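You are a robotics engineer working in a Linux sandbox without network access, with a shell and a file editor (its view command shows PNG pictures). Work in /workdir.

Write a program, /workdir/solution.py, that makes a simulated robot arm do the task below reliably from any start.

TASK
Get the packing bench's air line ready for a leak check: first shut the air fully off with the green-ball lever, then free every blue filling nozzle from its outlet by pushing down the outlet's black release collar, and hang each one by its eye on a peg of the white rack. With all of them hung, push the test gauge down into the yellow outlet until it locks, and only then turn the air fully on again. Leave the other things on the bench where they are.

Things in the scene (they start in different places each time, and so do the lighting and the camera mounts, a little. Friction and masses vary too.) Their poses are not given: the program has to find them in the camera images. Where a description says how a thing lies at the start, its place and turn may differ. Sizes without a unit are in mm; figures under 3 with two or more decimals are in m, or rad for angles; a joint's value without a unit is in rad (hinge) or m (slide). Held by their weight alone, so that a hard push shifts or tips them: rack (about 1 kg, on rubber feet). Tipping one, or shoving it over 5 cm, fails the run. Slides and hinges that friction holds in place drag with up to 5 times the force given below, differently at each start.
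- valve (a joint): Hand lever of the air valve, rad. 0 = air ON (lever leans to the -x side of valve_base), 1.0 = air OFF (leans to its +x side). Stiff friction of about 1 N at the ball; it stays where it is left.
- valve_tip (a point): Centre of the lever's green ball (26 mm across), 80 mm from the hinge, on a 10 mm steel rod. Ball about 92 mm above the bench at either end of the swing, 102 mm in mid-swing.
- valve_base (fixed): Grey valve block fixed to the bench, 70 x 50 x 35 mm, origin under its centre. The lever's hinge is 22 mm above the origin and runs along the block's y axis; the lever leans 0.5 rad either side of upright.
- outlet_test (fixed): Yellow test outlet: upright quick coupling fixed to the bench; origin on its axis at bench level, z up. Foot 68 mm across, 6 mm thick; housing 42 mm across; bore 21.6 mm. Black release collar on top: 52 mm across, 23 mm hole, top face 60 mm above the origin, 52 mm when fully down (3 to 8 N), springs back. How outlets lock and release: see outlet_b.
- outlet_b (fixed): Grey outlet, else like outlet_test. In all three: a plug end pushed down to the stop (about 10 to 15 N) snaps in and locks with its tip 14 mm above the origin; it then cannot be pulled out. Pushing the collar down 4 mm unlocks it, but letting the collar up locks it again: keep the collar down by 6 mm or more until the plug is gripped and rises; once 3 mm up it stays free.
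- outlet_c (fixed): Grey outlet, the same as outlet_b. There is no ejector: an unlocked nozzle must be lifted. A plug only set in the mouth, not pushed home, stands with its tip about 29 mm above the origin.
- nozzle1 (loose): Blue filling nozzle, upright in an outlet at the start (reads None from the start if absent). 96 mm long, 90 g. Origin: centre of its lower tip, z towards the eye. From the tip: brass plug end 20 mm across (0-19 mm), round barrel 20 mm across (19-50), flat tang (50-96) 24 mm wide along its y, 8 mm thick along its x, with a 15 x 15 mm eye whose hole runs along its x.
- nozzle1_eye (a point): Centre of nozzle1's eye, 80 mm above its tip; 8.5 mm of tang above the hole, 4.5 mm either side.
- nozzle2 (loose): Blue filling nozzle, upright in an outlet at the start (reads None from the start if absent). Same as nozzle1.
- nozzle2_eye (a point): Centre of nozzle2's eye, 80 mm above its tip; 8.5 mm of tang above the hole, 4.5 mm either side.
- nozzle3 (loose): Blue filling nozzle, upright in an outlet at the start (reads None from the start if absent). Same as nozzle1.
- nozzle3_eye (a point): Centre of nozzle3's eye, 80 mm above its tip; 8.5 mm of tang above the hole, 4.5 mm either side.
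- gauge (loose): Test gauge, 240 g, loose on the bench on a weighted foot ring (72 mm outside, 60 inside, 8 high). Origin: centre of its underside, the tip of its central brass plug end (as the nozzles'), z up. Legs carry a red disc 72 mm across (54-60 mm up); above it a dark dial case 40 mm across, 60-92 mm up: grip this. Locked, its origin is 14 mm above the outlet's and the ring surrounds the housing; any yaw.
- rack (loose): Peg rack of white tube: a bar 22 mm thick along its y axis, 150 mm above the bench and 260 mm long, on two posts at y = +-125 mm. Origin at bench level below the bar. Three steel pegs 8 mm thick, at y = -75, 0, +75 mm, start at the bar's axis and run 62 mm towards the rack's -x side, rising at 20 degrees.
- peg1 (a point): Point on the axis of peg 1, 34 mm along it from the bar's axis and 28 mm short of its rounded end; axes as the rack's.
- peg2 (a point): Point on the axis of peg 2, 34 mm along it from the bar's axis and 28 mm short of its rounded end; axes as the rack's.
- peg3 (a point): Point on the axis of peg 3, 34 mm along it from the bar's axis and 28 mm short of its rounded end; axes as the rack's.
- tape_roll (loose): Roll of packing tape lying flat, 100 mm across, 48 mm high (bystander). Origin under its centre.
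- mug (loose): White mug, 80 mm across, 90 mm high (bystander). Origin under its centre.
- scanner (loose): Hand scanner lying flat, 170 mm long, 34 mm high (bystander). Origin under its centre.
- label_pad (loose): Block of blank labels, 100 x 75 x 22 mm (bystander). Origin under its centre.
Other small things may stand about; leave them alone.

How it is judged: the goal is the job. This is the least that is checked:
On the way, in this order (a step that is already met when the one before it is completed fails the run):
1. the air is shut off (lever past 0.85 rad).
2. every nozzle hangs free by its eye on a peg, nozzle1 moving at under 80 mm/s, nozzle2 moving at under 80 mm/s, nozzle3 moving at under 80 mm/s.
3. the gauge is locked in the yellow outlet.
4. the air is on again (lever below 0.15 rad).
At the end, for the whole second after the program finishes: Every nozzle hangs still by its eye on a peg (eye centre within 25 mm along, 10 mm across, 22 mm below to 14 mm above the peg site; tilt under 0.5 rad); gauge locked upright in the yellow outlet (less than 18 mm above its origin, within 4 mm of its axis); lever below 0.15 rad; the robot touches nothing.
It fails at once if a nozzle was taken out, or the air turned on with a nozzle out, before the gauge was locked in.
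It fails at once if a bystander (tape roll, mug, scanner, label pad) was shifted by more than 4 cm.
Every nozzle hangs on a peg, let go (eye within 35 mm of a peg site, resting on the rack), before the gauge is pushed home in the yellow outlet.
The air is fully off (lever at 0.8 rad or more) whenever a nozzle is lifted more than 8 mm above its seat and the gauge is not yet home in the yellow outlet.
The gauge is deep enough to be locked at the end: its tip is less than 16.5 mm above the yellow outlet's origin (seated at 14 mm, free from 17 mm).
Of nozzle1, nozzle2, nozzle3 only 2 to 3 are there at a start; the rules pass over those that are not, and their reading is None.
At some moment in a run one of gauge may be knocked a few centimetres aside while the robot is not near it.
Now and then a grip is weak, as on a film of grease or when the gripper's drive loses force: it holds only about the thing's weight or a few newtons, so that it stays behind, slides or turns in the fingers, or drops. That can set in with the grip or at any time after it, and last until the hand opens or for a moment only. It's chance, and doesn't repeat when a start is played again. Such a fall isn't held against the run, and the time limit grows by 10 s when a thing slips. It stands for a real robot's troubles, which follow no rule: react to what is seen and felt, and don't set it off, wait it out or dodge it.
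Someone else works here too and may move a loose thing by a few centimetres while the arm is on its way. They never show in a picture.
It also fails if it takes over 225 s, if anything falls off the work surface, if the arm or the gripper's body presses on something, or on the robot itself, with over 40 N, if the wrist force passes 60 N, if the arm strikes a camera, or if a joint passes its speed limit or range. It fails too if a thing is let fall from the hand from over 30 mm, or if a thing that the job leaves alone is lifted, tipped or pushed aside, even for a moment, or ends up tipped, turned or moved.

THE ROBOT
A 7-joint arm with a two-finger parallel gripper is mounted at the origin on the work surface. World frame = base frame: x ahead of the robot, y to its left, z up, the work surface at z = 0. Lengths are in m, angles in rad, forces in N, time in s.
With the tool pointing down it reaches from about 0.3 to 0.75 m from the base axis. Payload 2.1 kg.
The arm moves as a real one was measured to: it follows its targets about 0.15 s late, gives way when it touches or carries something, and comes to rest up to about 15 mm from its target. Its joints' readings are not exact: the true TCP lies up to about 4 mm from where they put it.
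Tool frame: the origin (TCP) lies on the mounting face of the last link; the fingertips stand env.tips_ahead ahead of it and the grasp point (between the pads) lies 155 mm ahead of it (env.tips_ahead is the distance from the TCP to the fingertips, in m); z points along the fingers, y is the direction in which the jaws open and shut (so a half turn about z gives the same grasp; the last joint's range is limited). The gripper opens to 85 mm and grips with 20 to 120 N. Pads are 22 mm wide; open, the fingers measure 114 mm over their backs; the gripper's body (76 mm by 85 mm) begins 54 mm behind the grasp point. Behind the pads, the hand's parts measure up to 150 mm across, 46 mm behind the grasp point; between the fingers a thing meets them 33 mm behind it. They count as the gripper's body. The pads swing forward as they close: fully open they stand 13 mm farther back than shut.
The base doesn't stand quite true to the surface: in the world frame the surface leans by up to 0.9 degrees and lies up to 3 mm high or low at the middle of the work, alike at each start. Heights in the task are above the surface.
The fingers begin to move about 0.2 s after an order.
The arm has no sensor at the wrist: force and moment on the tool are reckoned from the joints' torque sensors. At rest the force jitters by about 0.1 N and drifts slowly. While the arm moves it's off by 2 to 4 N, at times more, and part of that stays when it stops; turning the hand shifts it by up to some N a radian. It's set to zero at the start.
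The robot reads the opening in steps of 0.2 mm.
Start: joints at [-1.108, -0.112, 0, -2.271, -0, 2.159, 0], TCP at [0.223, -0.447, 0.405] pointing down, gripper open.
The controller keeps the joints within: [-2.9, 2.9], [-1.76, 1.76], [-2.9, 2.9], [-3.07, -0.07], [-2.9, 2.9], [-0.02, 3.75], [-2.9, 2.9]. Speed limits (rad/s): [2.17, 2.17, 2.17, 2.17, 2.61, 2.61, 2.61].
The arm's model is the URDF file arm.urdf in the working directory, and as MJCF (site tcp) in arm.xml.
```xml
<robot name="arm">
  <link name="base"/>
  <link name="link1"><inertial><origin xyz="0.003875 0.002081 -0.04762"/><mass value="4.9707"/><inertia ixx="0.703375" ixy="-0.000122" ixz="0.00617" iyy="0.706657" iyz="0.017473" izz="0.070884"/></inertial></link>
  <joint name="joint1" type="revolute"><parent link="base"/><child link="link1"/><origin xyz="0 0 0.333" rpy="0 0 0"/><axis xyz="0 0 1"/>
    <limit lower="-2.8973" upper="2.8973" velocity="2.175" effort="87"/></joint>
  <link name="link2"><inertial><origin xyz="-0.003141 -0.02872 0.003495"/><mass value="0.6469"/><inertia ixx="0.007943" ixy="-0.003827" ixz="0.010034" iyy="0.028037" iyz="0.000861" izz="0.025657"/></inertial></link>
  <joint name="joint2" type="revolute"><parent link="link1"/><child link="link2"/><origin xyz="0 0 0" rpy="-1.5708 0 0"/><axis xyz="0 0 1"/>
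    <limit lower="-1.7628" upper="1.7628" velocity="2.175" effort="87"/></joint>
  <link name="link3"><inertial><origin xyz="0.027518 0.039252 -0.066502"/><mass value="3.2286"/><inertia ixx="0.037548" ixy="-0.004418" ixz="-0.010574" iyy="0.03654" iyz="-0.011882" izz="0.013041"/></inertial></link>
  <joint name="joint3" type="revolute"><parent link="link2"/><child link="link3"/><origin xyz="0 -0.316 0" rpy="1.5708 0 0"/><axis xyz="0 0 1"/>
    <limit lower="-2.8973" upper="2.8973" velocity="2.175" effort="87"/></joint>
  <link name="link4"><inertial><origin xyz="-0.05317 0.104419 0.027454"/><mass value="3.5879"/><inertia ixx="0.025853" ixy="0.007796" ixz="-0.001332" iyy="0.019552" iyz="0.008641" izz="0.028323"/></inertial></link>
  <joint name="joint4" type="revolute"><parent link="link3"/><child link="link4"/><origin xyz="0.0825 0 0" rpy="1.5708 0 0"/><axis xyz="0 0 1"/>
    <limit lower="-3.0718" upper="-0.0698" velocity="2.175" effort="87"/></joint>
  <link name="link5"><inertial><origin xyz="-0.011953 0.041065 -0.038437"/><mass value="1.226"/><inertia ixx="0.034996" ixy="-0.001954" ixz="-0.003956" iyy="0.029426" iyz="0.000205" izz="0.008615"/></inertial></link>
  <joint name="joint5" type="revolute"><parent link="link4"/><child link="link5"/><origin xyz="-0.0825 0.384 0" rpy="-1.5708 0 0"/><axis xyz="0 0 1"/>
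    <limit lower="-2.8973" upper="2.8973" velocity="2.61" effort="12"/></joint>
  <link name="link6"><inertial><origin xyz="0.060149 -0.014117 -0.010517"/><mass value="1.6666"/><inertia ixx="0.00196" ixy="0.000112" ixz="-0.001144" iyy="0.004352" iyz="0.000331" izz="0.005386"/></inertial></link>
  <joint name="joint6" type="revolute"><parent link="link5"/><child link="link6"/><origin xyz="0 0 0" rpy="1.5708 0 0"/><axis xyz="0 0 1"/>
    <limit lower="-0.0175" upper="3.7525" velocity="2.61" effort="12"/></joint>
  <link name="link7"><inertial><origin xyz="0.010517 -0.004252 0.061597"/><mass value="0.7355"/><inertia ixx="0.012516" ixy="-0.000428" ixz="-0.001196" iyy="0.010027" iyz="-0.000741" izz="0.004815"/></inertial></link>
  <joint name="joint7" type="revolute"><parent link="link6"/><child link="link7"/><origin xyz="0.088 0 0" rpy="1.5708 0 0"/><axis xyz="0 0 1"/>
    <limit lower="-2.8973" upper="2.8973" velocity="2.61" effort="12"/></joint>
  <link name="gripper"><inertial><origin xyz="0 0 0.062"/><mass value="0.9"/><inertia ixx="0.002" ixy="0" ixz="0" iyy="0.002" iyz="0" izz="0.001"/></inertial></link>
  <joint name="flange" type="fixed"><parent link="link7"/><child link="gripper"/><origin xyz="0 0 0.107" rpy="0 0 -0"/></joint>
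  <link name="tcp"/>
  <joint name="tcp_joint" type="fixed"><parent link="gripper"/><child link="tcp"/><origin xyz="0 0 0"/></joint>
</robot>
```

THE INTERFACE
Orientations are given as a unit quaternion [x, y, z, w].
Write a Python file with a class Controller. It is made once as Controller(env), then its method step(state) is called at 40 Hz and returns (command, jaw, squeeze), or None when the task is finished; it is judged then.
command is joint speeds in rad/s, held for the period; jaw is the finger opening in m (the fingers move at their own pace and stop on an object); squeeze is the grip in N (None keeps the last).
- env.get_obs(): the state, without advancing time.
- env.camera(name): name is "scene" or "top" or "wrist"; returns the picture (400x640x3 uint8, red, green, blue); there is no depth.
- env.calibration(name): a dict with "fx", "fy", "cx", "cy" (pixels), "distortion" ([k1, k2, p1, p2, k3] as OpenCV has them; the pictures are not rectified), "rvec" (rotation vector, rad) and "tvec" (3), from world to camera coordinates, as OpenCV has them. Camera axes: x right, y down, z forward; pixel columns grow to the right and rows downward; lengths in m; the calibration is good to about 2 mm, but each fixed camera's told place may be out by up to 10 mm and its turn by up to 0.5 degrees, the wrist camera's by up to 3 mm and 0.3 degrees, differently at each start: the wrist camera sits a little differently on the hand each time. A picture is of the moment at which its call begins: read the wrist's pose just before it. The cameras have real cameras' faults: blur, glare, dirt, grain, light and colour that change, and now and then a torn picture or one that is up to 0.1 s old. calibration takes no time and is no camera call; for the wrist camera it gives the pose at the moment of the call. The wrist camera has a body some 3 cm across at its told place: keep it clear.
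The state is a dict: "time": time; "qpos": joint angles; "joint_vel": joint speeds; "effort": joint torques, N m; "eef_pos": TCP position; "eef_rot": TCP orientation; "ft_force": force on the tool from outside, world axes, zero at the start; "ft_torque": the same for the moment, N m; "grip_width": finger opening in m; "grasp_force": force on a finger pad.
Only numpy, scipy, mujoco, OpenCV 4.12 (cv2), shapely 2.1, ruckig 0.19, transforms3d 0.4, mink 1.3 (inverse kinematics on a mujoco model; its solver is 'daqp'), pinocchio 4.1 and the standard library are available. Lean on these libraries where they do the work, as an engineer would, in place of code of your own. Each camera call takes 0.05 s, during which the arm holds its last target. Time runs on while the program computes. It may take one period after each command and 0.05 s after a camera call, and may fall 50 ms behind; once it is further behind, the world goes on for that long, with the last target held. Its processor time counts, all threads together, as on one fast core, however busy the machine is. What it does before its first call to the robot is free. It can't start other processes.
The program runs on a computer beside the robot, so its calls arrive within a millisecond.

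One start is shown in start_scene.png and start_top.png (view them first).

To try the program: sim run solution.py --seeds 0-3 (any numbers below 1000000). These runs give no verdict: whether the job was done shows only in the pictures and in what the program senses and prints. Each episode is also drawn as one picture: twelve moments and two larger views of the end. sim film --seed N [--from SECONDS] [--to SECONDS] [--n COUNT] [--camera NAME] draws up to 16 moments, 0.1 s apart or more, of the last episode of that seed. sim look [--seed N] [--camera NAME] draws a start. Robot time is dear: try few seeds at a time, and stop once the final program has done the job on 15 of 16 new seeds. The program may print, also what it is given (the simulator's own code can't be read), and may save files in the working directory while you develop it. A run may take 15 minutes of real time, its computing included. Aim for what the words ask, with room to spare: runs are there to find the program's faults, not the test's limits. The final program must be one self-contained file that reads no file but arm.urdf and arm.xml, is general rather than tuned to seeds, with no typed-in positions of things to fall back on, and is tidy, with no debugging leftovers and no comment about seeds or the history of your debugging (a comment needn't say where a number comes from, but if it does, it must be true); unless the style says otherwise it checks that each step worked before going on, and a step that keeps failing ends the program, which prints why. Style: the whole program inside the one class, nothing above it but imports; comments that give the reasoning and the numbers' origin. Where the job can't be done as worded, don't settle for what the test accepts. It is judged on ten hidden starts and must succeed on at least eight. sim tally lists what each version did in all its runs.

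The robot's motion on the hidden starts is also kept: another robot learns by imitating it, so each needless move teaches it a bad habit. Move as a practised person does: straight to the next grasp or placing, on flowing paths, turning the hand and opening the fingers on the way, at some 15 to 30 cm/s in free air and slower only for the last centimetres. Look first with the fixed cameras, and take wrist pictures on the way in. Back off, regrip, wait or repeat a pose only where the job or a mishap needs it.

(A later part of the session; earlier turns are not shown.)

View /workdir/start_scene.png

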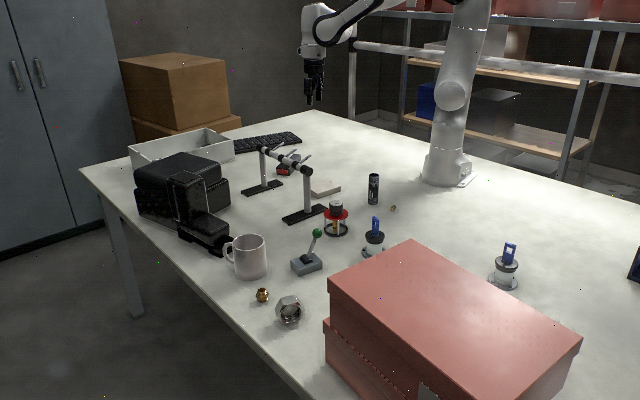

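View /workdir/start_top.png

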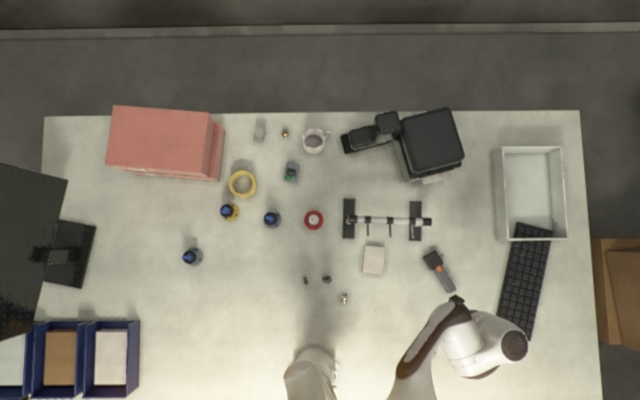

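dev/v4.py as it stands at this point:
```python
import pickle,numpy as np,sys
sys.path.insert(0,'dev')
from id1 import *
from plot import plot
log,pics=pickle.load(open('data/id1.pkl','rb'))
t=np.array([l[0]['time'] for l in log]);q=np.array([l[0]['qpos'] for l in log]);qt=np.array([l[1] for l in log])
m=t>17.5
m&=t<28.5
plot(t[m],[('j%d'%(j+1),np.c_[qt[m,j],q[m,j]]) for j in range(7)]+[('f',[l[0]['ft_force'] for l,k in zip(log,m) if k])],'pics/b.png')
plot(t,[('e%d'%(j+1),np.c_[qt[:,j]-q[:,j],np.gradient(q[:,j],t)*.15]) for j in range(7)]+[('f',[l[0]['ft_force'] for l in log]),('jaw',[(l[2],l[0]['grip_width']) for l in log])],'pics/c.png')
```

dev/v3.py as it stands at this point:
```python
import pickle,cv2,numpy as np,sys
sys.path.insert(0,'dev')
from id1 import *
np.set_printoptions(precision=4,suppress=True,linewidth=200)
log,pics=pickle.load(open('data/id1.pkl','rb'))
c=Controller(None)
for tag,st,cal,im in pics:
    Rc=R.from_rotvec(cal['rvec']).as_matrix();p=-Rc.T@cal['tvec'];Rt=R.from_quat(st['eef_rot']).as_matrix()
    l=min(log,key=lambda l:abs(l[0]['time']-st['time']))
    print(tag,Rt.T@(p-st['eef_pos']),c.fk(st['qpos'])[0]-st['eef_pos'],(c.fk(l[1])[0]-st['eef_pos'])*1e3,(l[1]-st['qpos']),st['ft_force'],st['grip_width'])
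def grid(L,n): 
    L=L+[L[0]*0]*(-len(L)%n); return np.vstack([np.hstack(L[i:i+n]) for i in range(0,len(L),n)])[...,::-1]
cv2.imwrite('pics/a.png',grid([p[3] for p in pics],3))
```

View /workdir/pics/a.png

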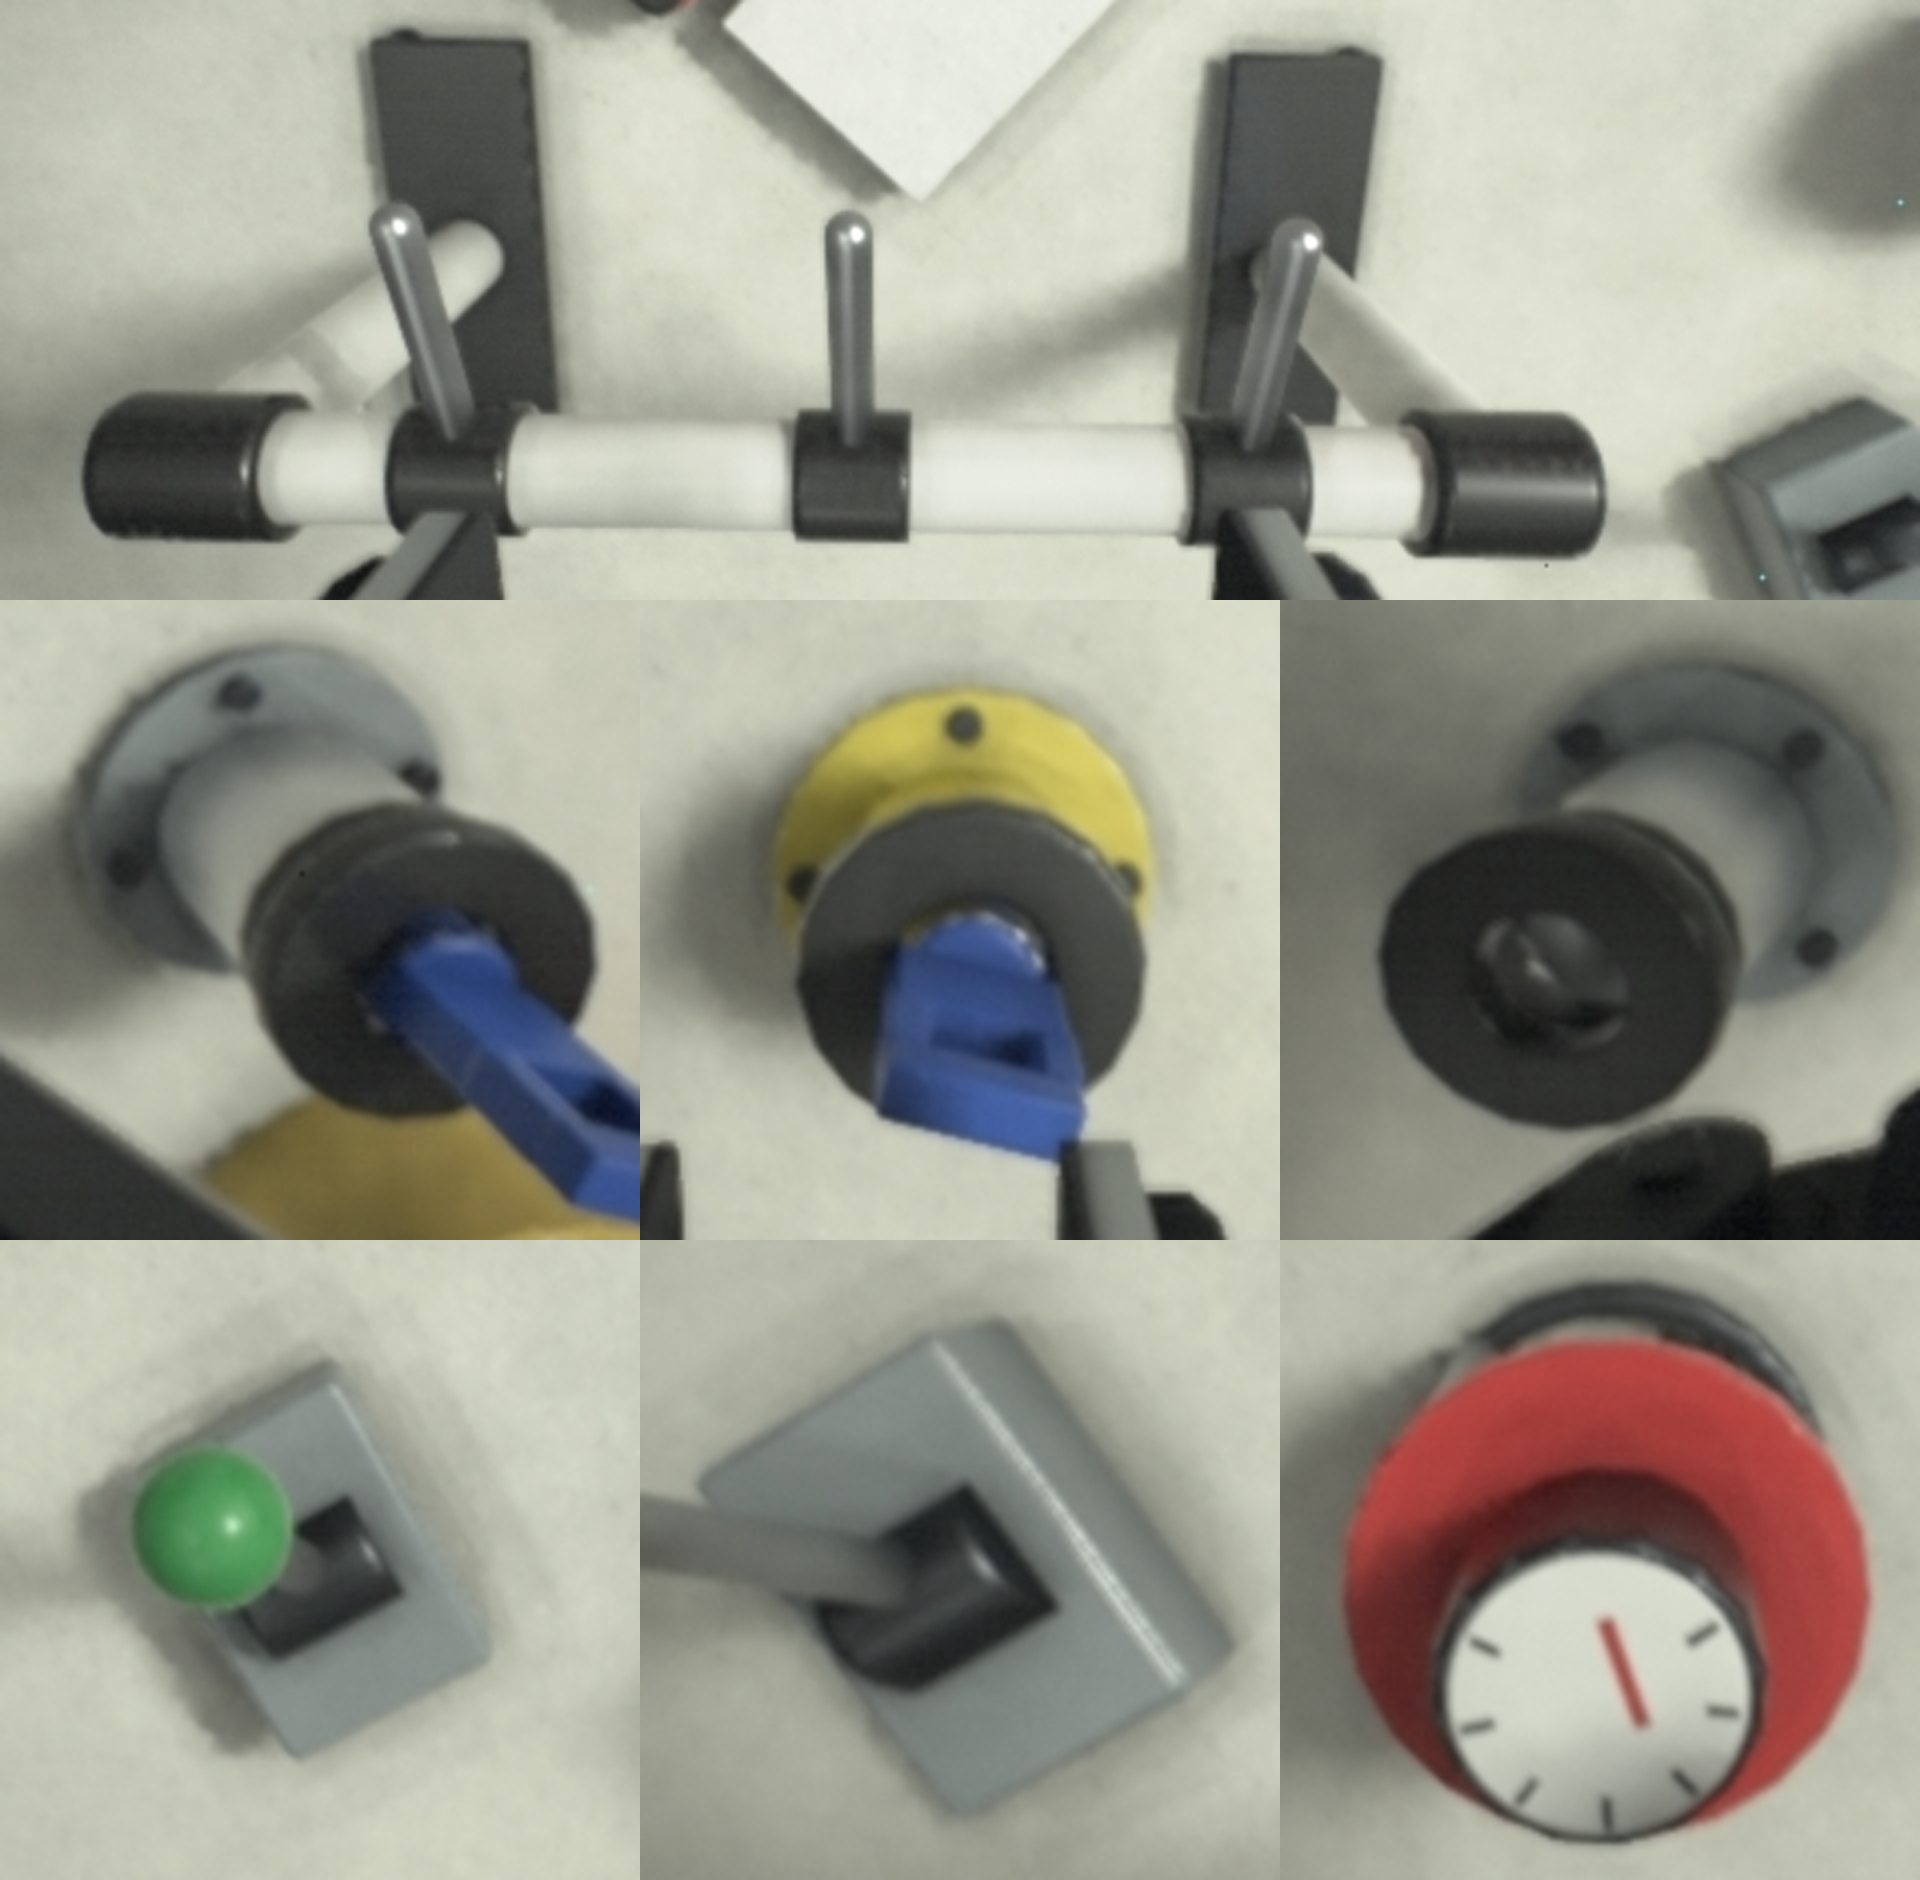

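```bash
cd /workdir; cat > dev/vis.py <<'E'
from types import SimpleNamespace as Record
import cv2, numpy as np
from scipy.spatial.transform import Rotation
class V:
    HIDE, WHITE, DARK, BLUE, RED, GREEN, YELLOW, STEEL = range(1, 9)
    TINT = {DARK: (-.33, -.34, -.33), STEEL: (-.33, -.34, -.33), BLUE: (-.6, -.4, 1), RED: (1, -.5, -.5), GREEN: (-.6, 1, -.4), YELLOW: (.5, .5, -1)}
    @staticmethod
    def turn(yaw, pitch=0., roll=0.):
        return Rotation.from_euler('ZYX', [yaw, pitch, roll]).as_matrix()
    @staticmethod
    def box(x, y, z):
        return np.array([(a, b, c) for a in x for b in y for c in z]) / 1000
    @staticmethod
    def rod(a, b, r):
        a, b = np.array(a, float), np.array(b, float)
        across = np.linalg.svd([b - a])[2][1:]
        t = np.linspace(0, 2 * np.pi, 36, endpoint=False)
        ring = r * np.c_[np.cos(t), np.sin(t)] @ across
        return np.vstack([a + ring, b + ring]) / 1000
    @staticmethod
    def ball(c, r):
        k = np.arange(300) + .5
        z = 1 - k / 150
        t = k * np.pi * (3 - 5 ** .5)
        return (np.array(c) + r * np.c_[np.sqrt(1 - z * z) * np.cos(t), np.sqrt(1 - z * z) * np.sin(t), z]) / 1000
    def disc(s,r,z0,z1): return s.rod((0,0,z0),(0,0,z1),r)
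    def rack(s,p=(70,20,3,10,13,10,14.5,110,140,62)):
        fx,fy,z0,z1,sr,sl,cr,c0,c1,pl=p
        d=np.array([-np.cos(.349),0,np.sin(.349)]);o=[]
        for g in(-1,1):o+=[(s.DARK,s.box((-fx,fx),(g*125-fy,g*125+fy),(z0,z1)))]
        for g in(-1,1):o+=[(s.HIDE,s.rod((0,g*125,z1),(0,g*125,150),12))]
        o+=[(s.WHITE,s.rod((0,-130,150),(0,130,150),11))]
        for g in(-1,1):o+=[(s.DARK,s.rod((0,g*c0,150),(0,g*c1,150),cr))]
        for y in(-75,0,75):o+=[(s.DARK,s.rod((0,y-sl,150),(0,y+sl,150),sr))]
        for y in(-75,0,75):
            c=np.array([0,y,150]);o+=[(s.STEEL,np.vstack([s.rod(c+13*d,c+(pl-4)*d,4),s.ball(c+(pl-4)*d,4)[::3]]))]
        return o
    def nozzle(s,z=0):
        b=lambda y,h:(s.BLUE,s.box((-4,4),y,np.add(h,z)))
        return [b((-12,12),(50,72.5)),b((-12,-7.5),(50,96)),b((7.5,12),(50,96)),b((-12,12),(87.5,96))]
    def outlet(s,p=(48,25.9),yellow=False,noz=False):
        o=[(s.YELLOW,s.disc(33.9,0,6)),(s.YELLOW,s.disc(21,6,50))] if yellow else []
        o+=[(s.DARK,s.disc(p[1],p[0],60))]
        if noz:o+=[(s.BLUE,s.disc(10,60,64))]+s.nozzle(14)
        return o
    def gauge(s): return [(s.RED,s.disc(35.9,54,60)),(s.HIDE,s.disc(20.5,60,92))]
    def valve(s,a=0):
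        tip=np.array([80*np.sin(a-.5),0,22+80*np.cos(a-.5)])
        return [(s.DARK,s.box((-35,35),(-25,25),(0,35))),(s.HIDE,s.rod((0,0,22),tip,7)),(s.GREEN,s.ball(tip,13))]
    def mkview(s,img,cal,st=None):
        K=np.array([[cal['fx'],0,cal['cx']],[0,cal['fy'],cal['cy']],[0,0,1]])
        if np.any(cal['distortion']):img=cv2.undistort(img,K,cal['distortion'])
        bench=np.percentile(img[:300:6,::6].reshape(-1,3),65,axis=0)
        return Record(img=img,K=K,R=Rotation.from_rotvec(cal['rvec']).as_matrix(),t=np.array(cal['tvec']),bench=bench,maps={},mask=np.zeros(img.shape[:2],'u1'))
    def tint(s,view,colour):
        w=s.TINT[colour]
        if w not in view.maps:
            view.maps[w]=cv2.GaussianBlur(cv2.transform(view.img.astype('f4'),(w/view.bench)[None]),(0,0),1.)
        return view.maps[w]
    @staticmethod
    def project(view,P):
        h=(P@view.R.T+view.t)@view.K.T
        return h[...,:2]/np.maximum(h[...,2:],.01)
    def outline(s,view,parts,R,p,step=3):
        label=np.zeros_like(view.mask);rows=[]
        for colour,pts in parts:
            uv=s.project(view,pts@R.T+p)
            hull=cv2.convexHull(uv.astype('f4'),returnPoints=False)[:,0]
            cv2.fillConvexPoly(label,np.rint(uv[hull]*8).astype('i4'),colour,shift=3)
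            if colour not in s.TINT:continue
            a,b=hull,np.roll(hull,-1);d=uv[b]-uv[a];L=np.hypot(*d.T)+1e-9;end=np.cumsum(L)
            at=np.arange(step/2,min(end[-1],2000),step);i=np.searchsorted(end,at);f=((end[i]-at)/L[i])[:,None]
            rows.append(np.c_[pts[a[i]]*f+pts[b[i]]*(1-f),d[i,1]/L[i],-d[i,0]/L[i],np.full(len(i),colour)])
        label[view.mask>0]=s.HIDE
        label[:3]=label[-3:]=label[:,:3]=label[:,-3:]=s.HIDE
        rows=np.vstack(rows);P,n,c=rows[:,:3],rows[:,3:5],rows[:,5].astype(int)
        uv=s.project(view,P@R.T+p)
        def at(k):
            x,y=np.rint(uv+k*n).astype(int).T
            return label[y.clip(0,label.shape[0]-1),x.clip(0,label.shape[1]-1)]
        ok=(at(-1.5)==c)
        for k in(1.5,3.5):
            o=at(k);ok&=(o!=c)&(o!=s.HIDE)&~(np.isin(o,(s.DARK,s.STEEL))&np.isin(c,(s.DARK,s.STEEL)))&~((o==s.WHITE)&(P[:,2]<.02))
        return P[ok],n[ok],c[ok]
    def edges(s,view,uv,n,c,reach):
        k=np.arange(-reach-1,reach+1.1,.5);xy=(uv[:,None]+k[:,None]*n[:,None]).astype('f4');f=np.zeros(xy.shape[:2])
        for colour in set(c):
            m=c==colour;f[m]=cv2.remap(s.tint(view,colour),xy[m],None,cv2.INTER_CUBIC,borderMode=cv2.BORDER_REPLICATE)
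        g=f[:,:-2]-f[:,2:];k=k[1:-1]
        i=np.argmax(g*np.exp(-.5*(k/reach)**2),1).clip(1,len(k)-2);r=np.arange(len(i))
        for _ in range(2): i=(i+(g[r,i+1]>g[r,i])-1*(g[r,i-1]>g[r,i])).clip(1,len(k)-2)
        a,b,d=g[r,i-1],g[r,i],g[r,i+1]
        peak=(b>=a)&(b>=d)&(b>0)
        return k[i]+.25*(a-d)/np.minimum(a-2*b+d,-1e-9)*peak,b*peak
    def fit(s,view,parts,R,p,sigma,reaches=(8,5,3,2.5)):
        x=np.zeros(6);W=np.diag(1/np.square(sigma))
        for reach in reaches:
            P,n,c=s.outline(view,parts,R,p)
            if len(P)<12:return None
            uv=s.project(view,P@R.T+p);off,g=s.edges(view,uv,n,c,reach);goal=uv+off[:,None]*n
            w0=g*g/(g*g+.015**2)
            for _ in range(3):
                arm=P@R.T;uv=s.project(view,arm+p);r=((goal-uv)*n).sum(1)
                z=((arm+p)@view.R[2]+view.t[2])[:,None]
                Jp=np.c_[n*view.K[[0,1],[0,1]],-((uv-view.K[:2,2])*n).sum(1)]/z@view.R
                J=np.c_[Jp,np.cross(arm,Jp)];w=w0/(1+(r/(reach/4))**2)
                H=J.T@(w[:,None]*J);d=np.linalg.solve(H+W,J.T@(w*r)-W@x);x+=d
                p=p+d[:3];R=Rotation.from_rotvec(d[3:]).as_matrix()@R
        return Record(R=R,p=p,H=H,good=np.mean(w0*(abs(r)<1)),r=r,w=w,uv=uv,n=n,c=c,P=P,g=g)
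    def draw(s,view,f,z=3,pad=25):
        im=np.clip(view.img*(190/view.bench),0,255).astype('u1');im=cv2.resize(im,None,fx=z,fy=z,interpolation=cv2.INTER_CUBIC)
        for u,r,g in zip(f.uv,f.r,f.g):cv2.circle(im,tuple(np.rint((u+.5)*z-.5).astype(int)),1,(0,255,0) if abs(r)<1 and g>.01 else (255,0,0),-1)
        lo=((f.uv.min(0)-pad)*z).astype(int).clip(0);hi=((f.uv.max(0)+pad)*z).astype(int)
        return im[lo[1]:hi[1],lo[0]:hi[0]]
def sheet(L,fn,W=1900):
    rows=[[]];
    for im in L:
        im=im[:,:W]
        if sum(i.shape[1] for i in rows[-1])+im.shape[1]>W:rows.append([])
        rows[-1].append(im)
    o=[]
    for r in rows:
        h=max(i.shape[0] for i in r);a=np.hstack([np.pad(i,((0,h-i.shape[0]),(0,0),(0,0))) for i in r]);o.append(np.pad(a,((0,0),(0,W-a.shape[1]),(0,0))))
    cv2.imwrite(fn,np.vstack(o)[...,::-1])
E
cat > dev/v5.py <<'E'
import sys,pickle,time;sys.path.insert(0,'dev')
from vis import *
np.set_printoptions(precision=2,suppress=True,linewidth=200)
log,pics=pickle.load(open('data/id1.pkl','rb'));s=V();vs=[s.mkview(p[3],p[2]) for p in pics]
for v,p in zip(vs,pics):
    m=np.zeros((400,640),'u1');m[245:]=cv2.dilate((cv2.GaussianBlur(p[3],(0,0),1).max(2)[245:]<0).astype('u1'),None)
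def back(v,u,z):
    c=-v.R.T@v.t;d=v.R.T@np.linalg.solve(v.K,[*u,1]);return c+d*(z-c[2])/d[2]
L=[]
def go(name,parts,i,u,z,yaw,views,sig=[.02]*3+[1e-4,1e-4,.3]):
    p=back(vs[i],u,z)-[0,0,z];R=s.turn(yaw)
    for k in views:
        t=time.time();f=s.fit(vs[k],parts,R,p,np.array(sig),(12,8,8,5,3,2.5));R,p=f.R,f.p
        print(name,k,p*1e3,np.degrees(Rotation.from_matrix(R).as_euler('ZYX')),'%.2f'%f.good,len(f.r),'%.3f'%(time.time()-t));L.append(s.draw(vs[k],f))
go('rack',s.rack(),2,(284,258),.15,0,[2,0,1],[.02]*3+[.02,.02,.1])
go('valve',s.valve(),3,(310,200),.035,.45,[3,5,7,8])
go('gauge',s.gauge(),6,(291,216),.06,0,[6,5,4])
go('out',s.outlet(noz=True),8,(304,218),.06,-.15,[8,7,3,4])
go('yel',s.outlet(yellow=True,noz=True),10,(313,213),.06,0.05,[10,9])
go('emp',s.outlet(),10,(77,285),.06,0.05,[10,9,8,7,5])
sheet(L,'pics/a.png')
E
python3 dev/v5.py
```

View /workdir/pics/a.png

```text
rack 2 [ 530.06 -222.38    3.5 ] [ 0.26 -2.38 -0.44] 0.46 471 0.063
rack 0 [ 529.93 -224.29    2.12] [ 0.18 -2.31 -0.35] 0.52 357 0.057
rack 1 [ 530.35 -222.78    2.32] [ 0.38 -2.07 -0.39] 0.39 407 0.060
valve 3 [616.02  97.72 -31.66] [35.17  0.    0.  ] 0.37 107 0.033
valve 5 [624.99  90.23 -29.95] [31.8  0.   0. ] 0.50 109 0.033
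valve 7 [621.76  89.47 -22.78] [30.24  0.   -0.  ] 0.33 132 0.034
valve 8 [622.67  76.15 -41.97] [30.35  0.   -0.  ] 0.52 111 0.035
gauge 6 [459.43 129.93  -2.18] [ 2.79  0.   -0.  ] 0.96 109 0.028
gauge 5 [459.59 128.72  -3.04] [ 1.45  0.   -0.  ] 0.96 103 0.028
gauge 4 [458.75 130.5   -3.15] [ 2.07  0.   -0.  ] 0.96 111 0.028
out 8 [611.19 246.34 -10.31] [-14.96  -0.    -0.  ] 0.63 170 0.041
out 7 [610.39 245.21  -9.74] [-12.63  -0.    -0.  ] 0.69 145 0.040
out 3 [611.67 251.02 -11.65] [-15.01  -0.    -0.  ] 0.69 158 0.040
out 4 [609.97 248.99  -5.37] [-15.73  -0.    -0.  ] 0.64 217 0.045
yel 10 [410.65 483.67 -11.01] [ 7.91 -0.   -0.  ] 0.54 229 0.053
yel 9 [411.05 481.03 -10.7 ] [ 6.28 -0.   -0.  ] 0.79 198 0.052
emp 10 [508.18 363.54  -4.79] [-3.64 -0.   -0.  ] 0.78 90 0.020
emp 9 [510.24 360.51  -8.47] [-10.32  -0.    -0.  ] 0.78 70 0.020
emp 8 [513.38 353.16   1.78] [-16.72  -0.    -0.  ] 0.19 93 0.021
emp 7 [513.83 356.16  -5.56] [-12.71  -0.    -0.  ] 0.32 76 0.021
emp 5 [510.32 373.03 -14.09] [-14.43  -0.    -0.  ] 0.83 67 0.020
```

```text
read_image /workdir/pics/a.png failed: ret.returncode=1, ret.stderr=b'convert: the picture is 1900x4260 pixels; each side may be at most 4096\n'
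```

```bash
cd /workdir; python3 -c "
import cv2;a=cv2.imread('pics/a.png');cv2.imwrite('pics/a.png',a[:900]);cv2.imwrite('pics/b.png',a[2300:])"
```

View /workdir/pics/a.png

View /workdir/pics/b.png

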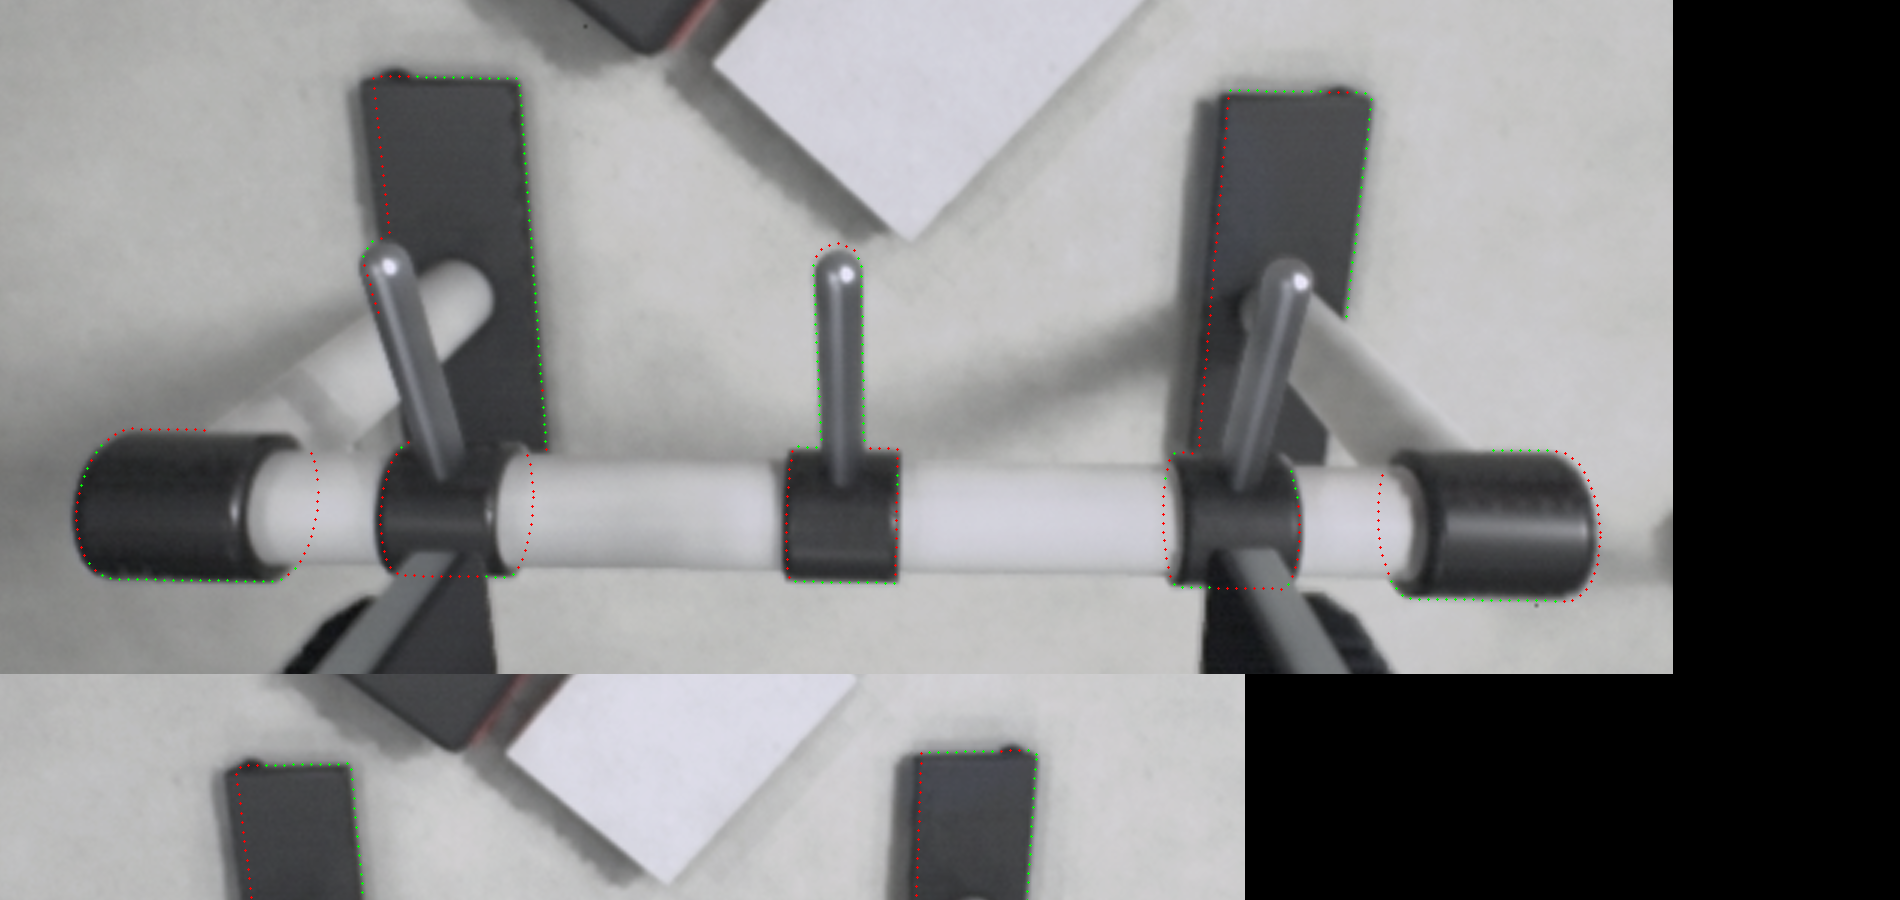

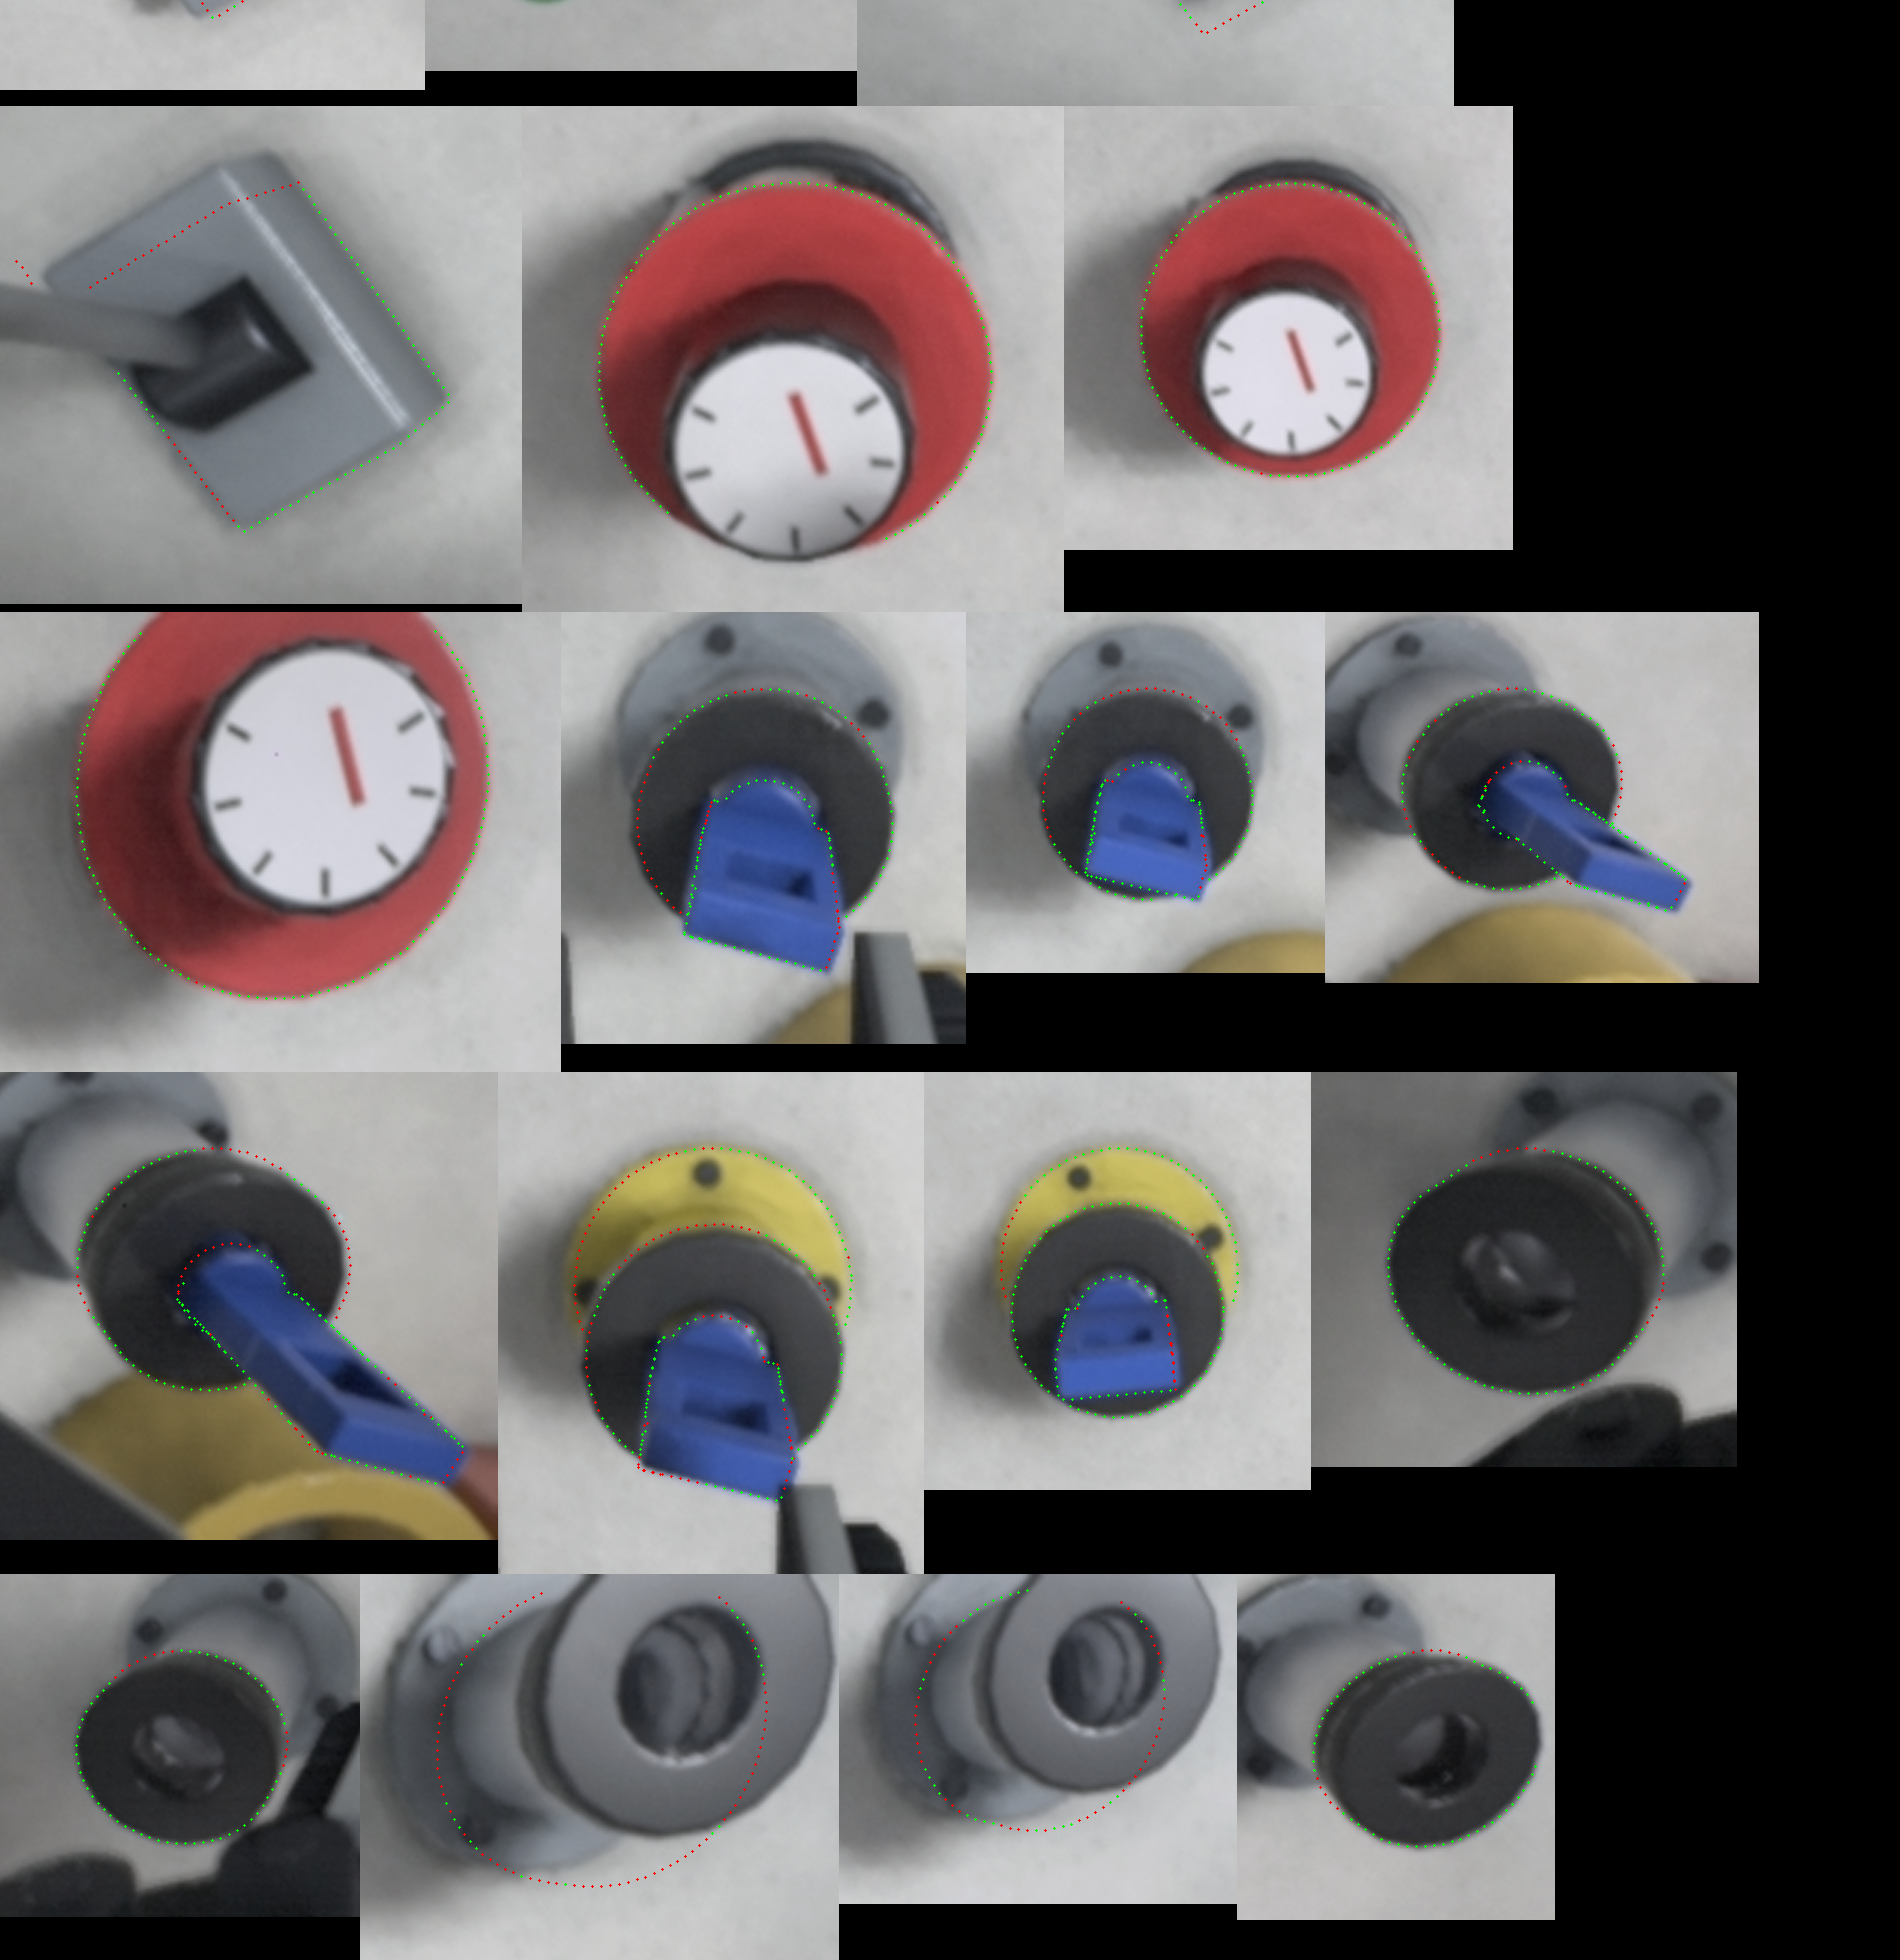

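```bash
cd /workdir; python3 - <<'E'
import re
s=open('dev/vis.py').read()
s=s.replace("""    def mkview(s""","""    def hand(s,w,pad=(11,0,0,7.5)):
        h=w*500;tip=116.2+np.sqrt(57.5**2-(h-5.7)**2);o=[]
        for g in(-1,1):
            pin=lambda x,y,z,r:s.rod((-x,g*y,z),(x,g*y,z),r)[::4]
            o+=[(s.DARK,s.box((-pad[0],pad[0]),(g*(h+pad[1]),g*(h+pad[3])),(tip-37,tip+pad[2]))),
                (s.HIDE,np.vstack([pin(9,h+11,tip-9,4),pin(14,h+8,tip-44.5,8),pin(14,h+25.5,tip-51,7)])),
                (s.HIDE,np.vstack([pin(19.5,h+7.5,tip-44.5,6.5),pin(19.5,13.2,71.7,6.5)])),
                (s.HIDE,np.vstack([pin(14,h+25.5,tip-51,7),pin(14,58+h/7,84-h/2,9)]))]
        return o+[(s.HIDE,s.box((-38,38),(-18,18),(60,77)))]
    def mkview(s""")
s=s.replace("""        for colour,pts in parts:
""","""        eye=R.T@(-view.R.T@view.t-p)
        for colour,pts in sorted(parts,key=lambda part:-np.linalg.norm(part[1].mean(0)-eye)):
""")
s=s.replace("TINT = {","TINT = {WHITE:(.33,.34,.33), ")
s=s.replace("~((o==s.WHITE)&(P[:,2]<.02))","((c!=s.WHITE)|(o==s.DARK))")
a=s.index("    def rack(");b=s.index("    def nozzle(")
s=s[:a]+"""    def rack(s,p=(13,10.5,14,111,139,62,4)):
        sr,sl,cr,c0,c1,pl,pr=p
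        d=np.array([-np.cos(.349),0,np.sin(.349)]);o=[]
        for g in(-1,1):o+=[(s.HIDE,s.box((-70,70),(g*103,g*147),(0,10)))]
        bar=lambda a,b,r:s.rod((0,a,150),(0,b,150),r)
        for g in(-1,1):o+=[(s.DARK,bar(g*c0,g*c1,cr)),(s.WHITE,bar(g*sl,g*(75-sl),11)),(s.WHITE,bar(g*(75+sl),g*c0,11))]
        for y in(-75,0,75):
            c=np.array([0,y,150]);o+=[(s.DARK,bar(y-sl,y+sl,sr)),(s.STEEL,np.vstack([s.rod(c+13*d,c+(pl-4)*d,pr),s.ball(c+(pl-4)*d,pr)[::3]]))]
        return o
"""+s[b:]
a=s.index("    def outlet(");b=s.index("    def gauge(")
s=s[:a]+"""    def outlet(s,p=(53,25.7,45,24,33.9,0),yellow=False,noz=False):
        o=[(s.YELLOW,s.disc(p[4],0,6)),(s.YELLOW,s.disc(21,6,45))] if yellow else []
        o+=[(s.DARK,s.disc(p[3],p[2],p[0])),(s.DARK,s.disc(p[1],p[0],60))]
        if noz:o+=[(s.BLUE,s.disc(10,61,64))]+s.nozzle(14)
        return o
"""+s[b:]
open('dev/vis.py','w').write(s)
E
cat > dev/v6.py <<'E'
import sys,pickle,time,glob;sys.path.insert(0,'dev')
from vis import *
np.set_printoptions(precision=2,suppress=True,linewidth=200)
s=V();L=[];O=[]
for fn in sorted(glob.glob('data/p/*.pkl')):
    d=pickle.load(open(fn,'rb'));st=d['st'];Rt=Rotation.from_quat(st['eef_rot']).as_matrix();o=[]
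    for im in d['wrist'][:2]:
        v=s.mkview(im,d['wrist_cal']);f=s.fit(v,s.hand(st['grip_width']),Rt,st['eef_pos'],np.array([.003]*3+[1e-5]*3),(10,8,5,3,2.5));o.append(Rt.T@(f.p-st['eef_pos'])*1e3)
    print(fn,*o,'%.2f'%f.good,len(f.r));O.append(o[0])
    if len(L)<10:L.append(s.draw(v,f))
print(np.mean(O,0),np.std(O,0))
log,pics=pickle.load(open('data/id1.pkl','rb'))
for k in (0,4,8):
    _,st,cal,im=pics[k];v=s.mkview(im,cal);Rt=Rotation.from_quat(st['eef_rot']).as_matrix();im=im.copy()
    f=s.fit(v,s.hand(st['grip_width']),Rt,st['eef_pos'],np.array([.003]*3+[1e-5]*3),(10,8,5,3,2.5));print(Rt.T@(f.p-st['eef_pos'])*1e3)
    for c,P in s.hand(st['grip_width']):cv2.polylines(im,[cv2.convexHull(s.project(v,P@Rt.T+f.p).astype('i4'))],True,(255,0,0))
    L.append(cv2.resize(im[220:],None,fx=2,fy=2))
sheet(L,'pics/a.png')
E
python3 dev/v6.py
```

View /workdir/pics/a.png

```text
data/p/000.pkl [ 2.84 -1.55 -1.25] [ 2.83 -1.53 -1.25] 0.54 104
data/p/001.pkl [ 2.31  1.41 -0.71] [ 2.25  1.42 -0.66] 0.52 100
data/p/002.pkl [ 3.62 -1.08  0.27] [ 3.6  -1.08  0.24] 0.54 100
data/p/003.pkl [ 0.63 -0.63 -1.73] [ 0.75 -0.64 -1.72] 0.44 101
data/p/004.pkl [ 0.71 -0.63  2.04] [ 0.72 -0.63  2.06] 0.58 93
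data/p/005.pkl [-1.46 -1.35  1.34] [-1.77 -1.36  1.39] 0.62 91
data/p/006.pkl [ 0.61 -1.42 -2.37] [ 0.66 -1.42 -2.38] 0.52 103
data/p/007.pkl [ 1.29  0.24 -1.09] [ 1.24  0.28 -1.19] 0.55 100
data/p/008.pkl [ 1.71  0.5  -1.09] [ 1.73  0.49 -1.1 ] 0.44 99
data/p/009.pkl [ 1.4  -1.85 -0.92] [ 1.4  -1.84 -0.89] 0.57 100
data/p/010.pkl [2.65 1.44 0.55] [2.61 1.48 0.45] 0.53 97
data/p/011.pkl [ 3.51 -1.38  0.43] [ 3.49 -1.4   0.41] 0.49 100
data/p/012.pkl [-0.56 -0.4  -1.8 ] [-0.45 -0.39 -1.78] 0.50 100
data/p/013.pkl [ 0.55 -2.21 -1.3 ] [ 0.49 -2.21 -1.3 ] 0.51 101
data/p/014.pkl [ 2.56 -1.3  -0.73] [ 2.59 -1.3  -0.74] 0.58 101
data/p/015.pkl [ 1.05  2.05 -1.85] [ 1.04  2.06 -1.86] 0.55 100
data/p/016.pkl [ 2.43 -0.03 -1.78] [ 2.35 -0.03 -1.78] 0.46 103
data/p/017.pkl [-0.44 -0.19 -1.83] [-0.4  -0.19 -1.81] 0.51 100
data/p/018.pkl [ 1.5  -0.99 -1.86] [ 1.53 -0.99 -1.92] 0.62 103
data/p/019.pkl [ 1.6   0.99 -0.22] [ 1.5   1.03 -0.33] 0.58 99
data/p/020.pkl [ 1.04 -0.71 -1.55] [ 1.05 -0.72 -1.51] 0.63 101
data/p/021.pkl [-0.78 -0.7  -0.44] [-0.78 -0.72 -0.52] 0.59 96
data/p/022.pkl [ 2.37 -1.01  0.72] [ 2.26 -0.97  0.68] 0.57 97
data/p/023.pkl [ 0.85 -1.   -2.49] [ 0.85 -1.01 -2.49] 0.56 103
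data/p/024.pkl [-0.99  1.65  0.88] [-0.98  1.65  0.88] 0.61 91
data/p/025.pkl [ 2.64  1.23 -0.56] [ 2.63  1.25 -0.56] 0.56 100
data/p/026.pkl [ 3.47  0.   -0.94] [ 3.44  0.02 -0.94] 0.49 102
data/p/027.pkl [ 0.97 -2.34  0.74] [ 0.96 -2.35  0.77] 0.53 96
data/p/028.pkl [0.15 0.67 1.35] [0.17 0.66 1.35] 0.55 91
data/p/029.pkl [ 1.96 -0.88 -1.65] [ 2.14 -0.85 -1.7 ] 0.38 104
data/p/030.pkl [ 2.95 -0.62  0.73] [ 2.95 -0.61  0.71] 0.61 98
data/p/031.pkl [-1.04 -2.68 -0.66] [-0.95 -2.69 -0.64] 0.55 98
data/p/032.pkl [ 0.77 -0.23 -1.39] [ 0.69 -0.23 -1.41] 0.46 100
data/p/033.pkl [-1.97 -0.64  0.14] [-2.02 -0.63  0.11] 0.53 92
data/p/034.pkl [ 2.46  0.54 -0.58] [ 2.56  0.56 -0.54] 0.52 101
data/p/035.pkl [ 3.11 -1.07  1.63] [ 3.03 -1.08  1.59] 0.49 96
[ 1.29 -0.45 -0.55] [1.47 1.14 1.18]
[ 1.32 -1.57 -0.9 ]
[ 3.24 -1.15 -0.58]
[ 2.16 -1.48 -2.66]
```

```text
read_image /workdir/pics/a.png failed: ret.returncode=1, ret.stderr=b'convert: the picture is 1900x5665 pixels; each side may be at most 4096\n'
```

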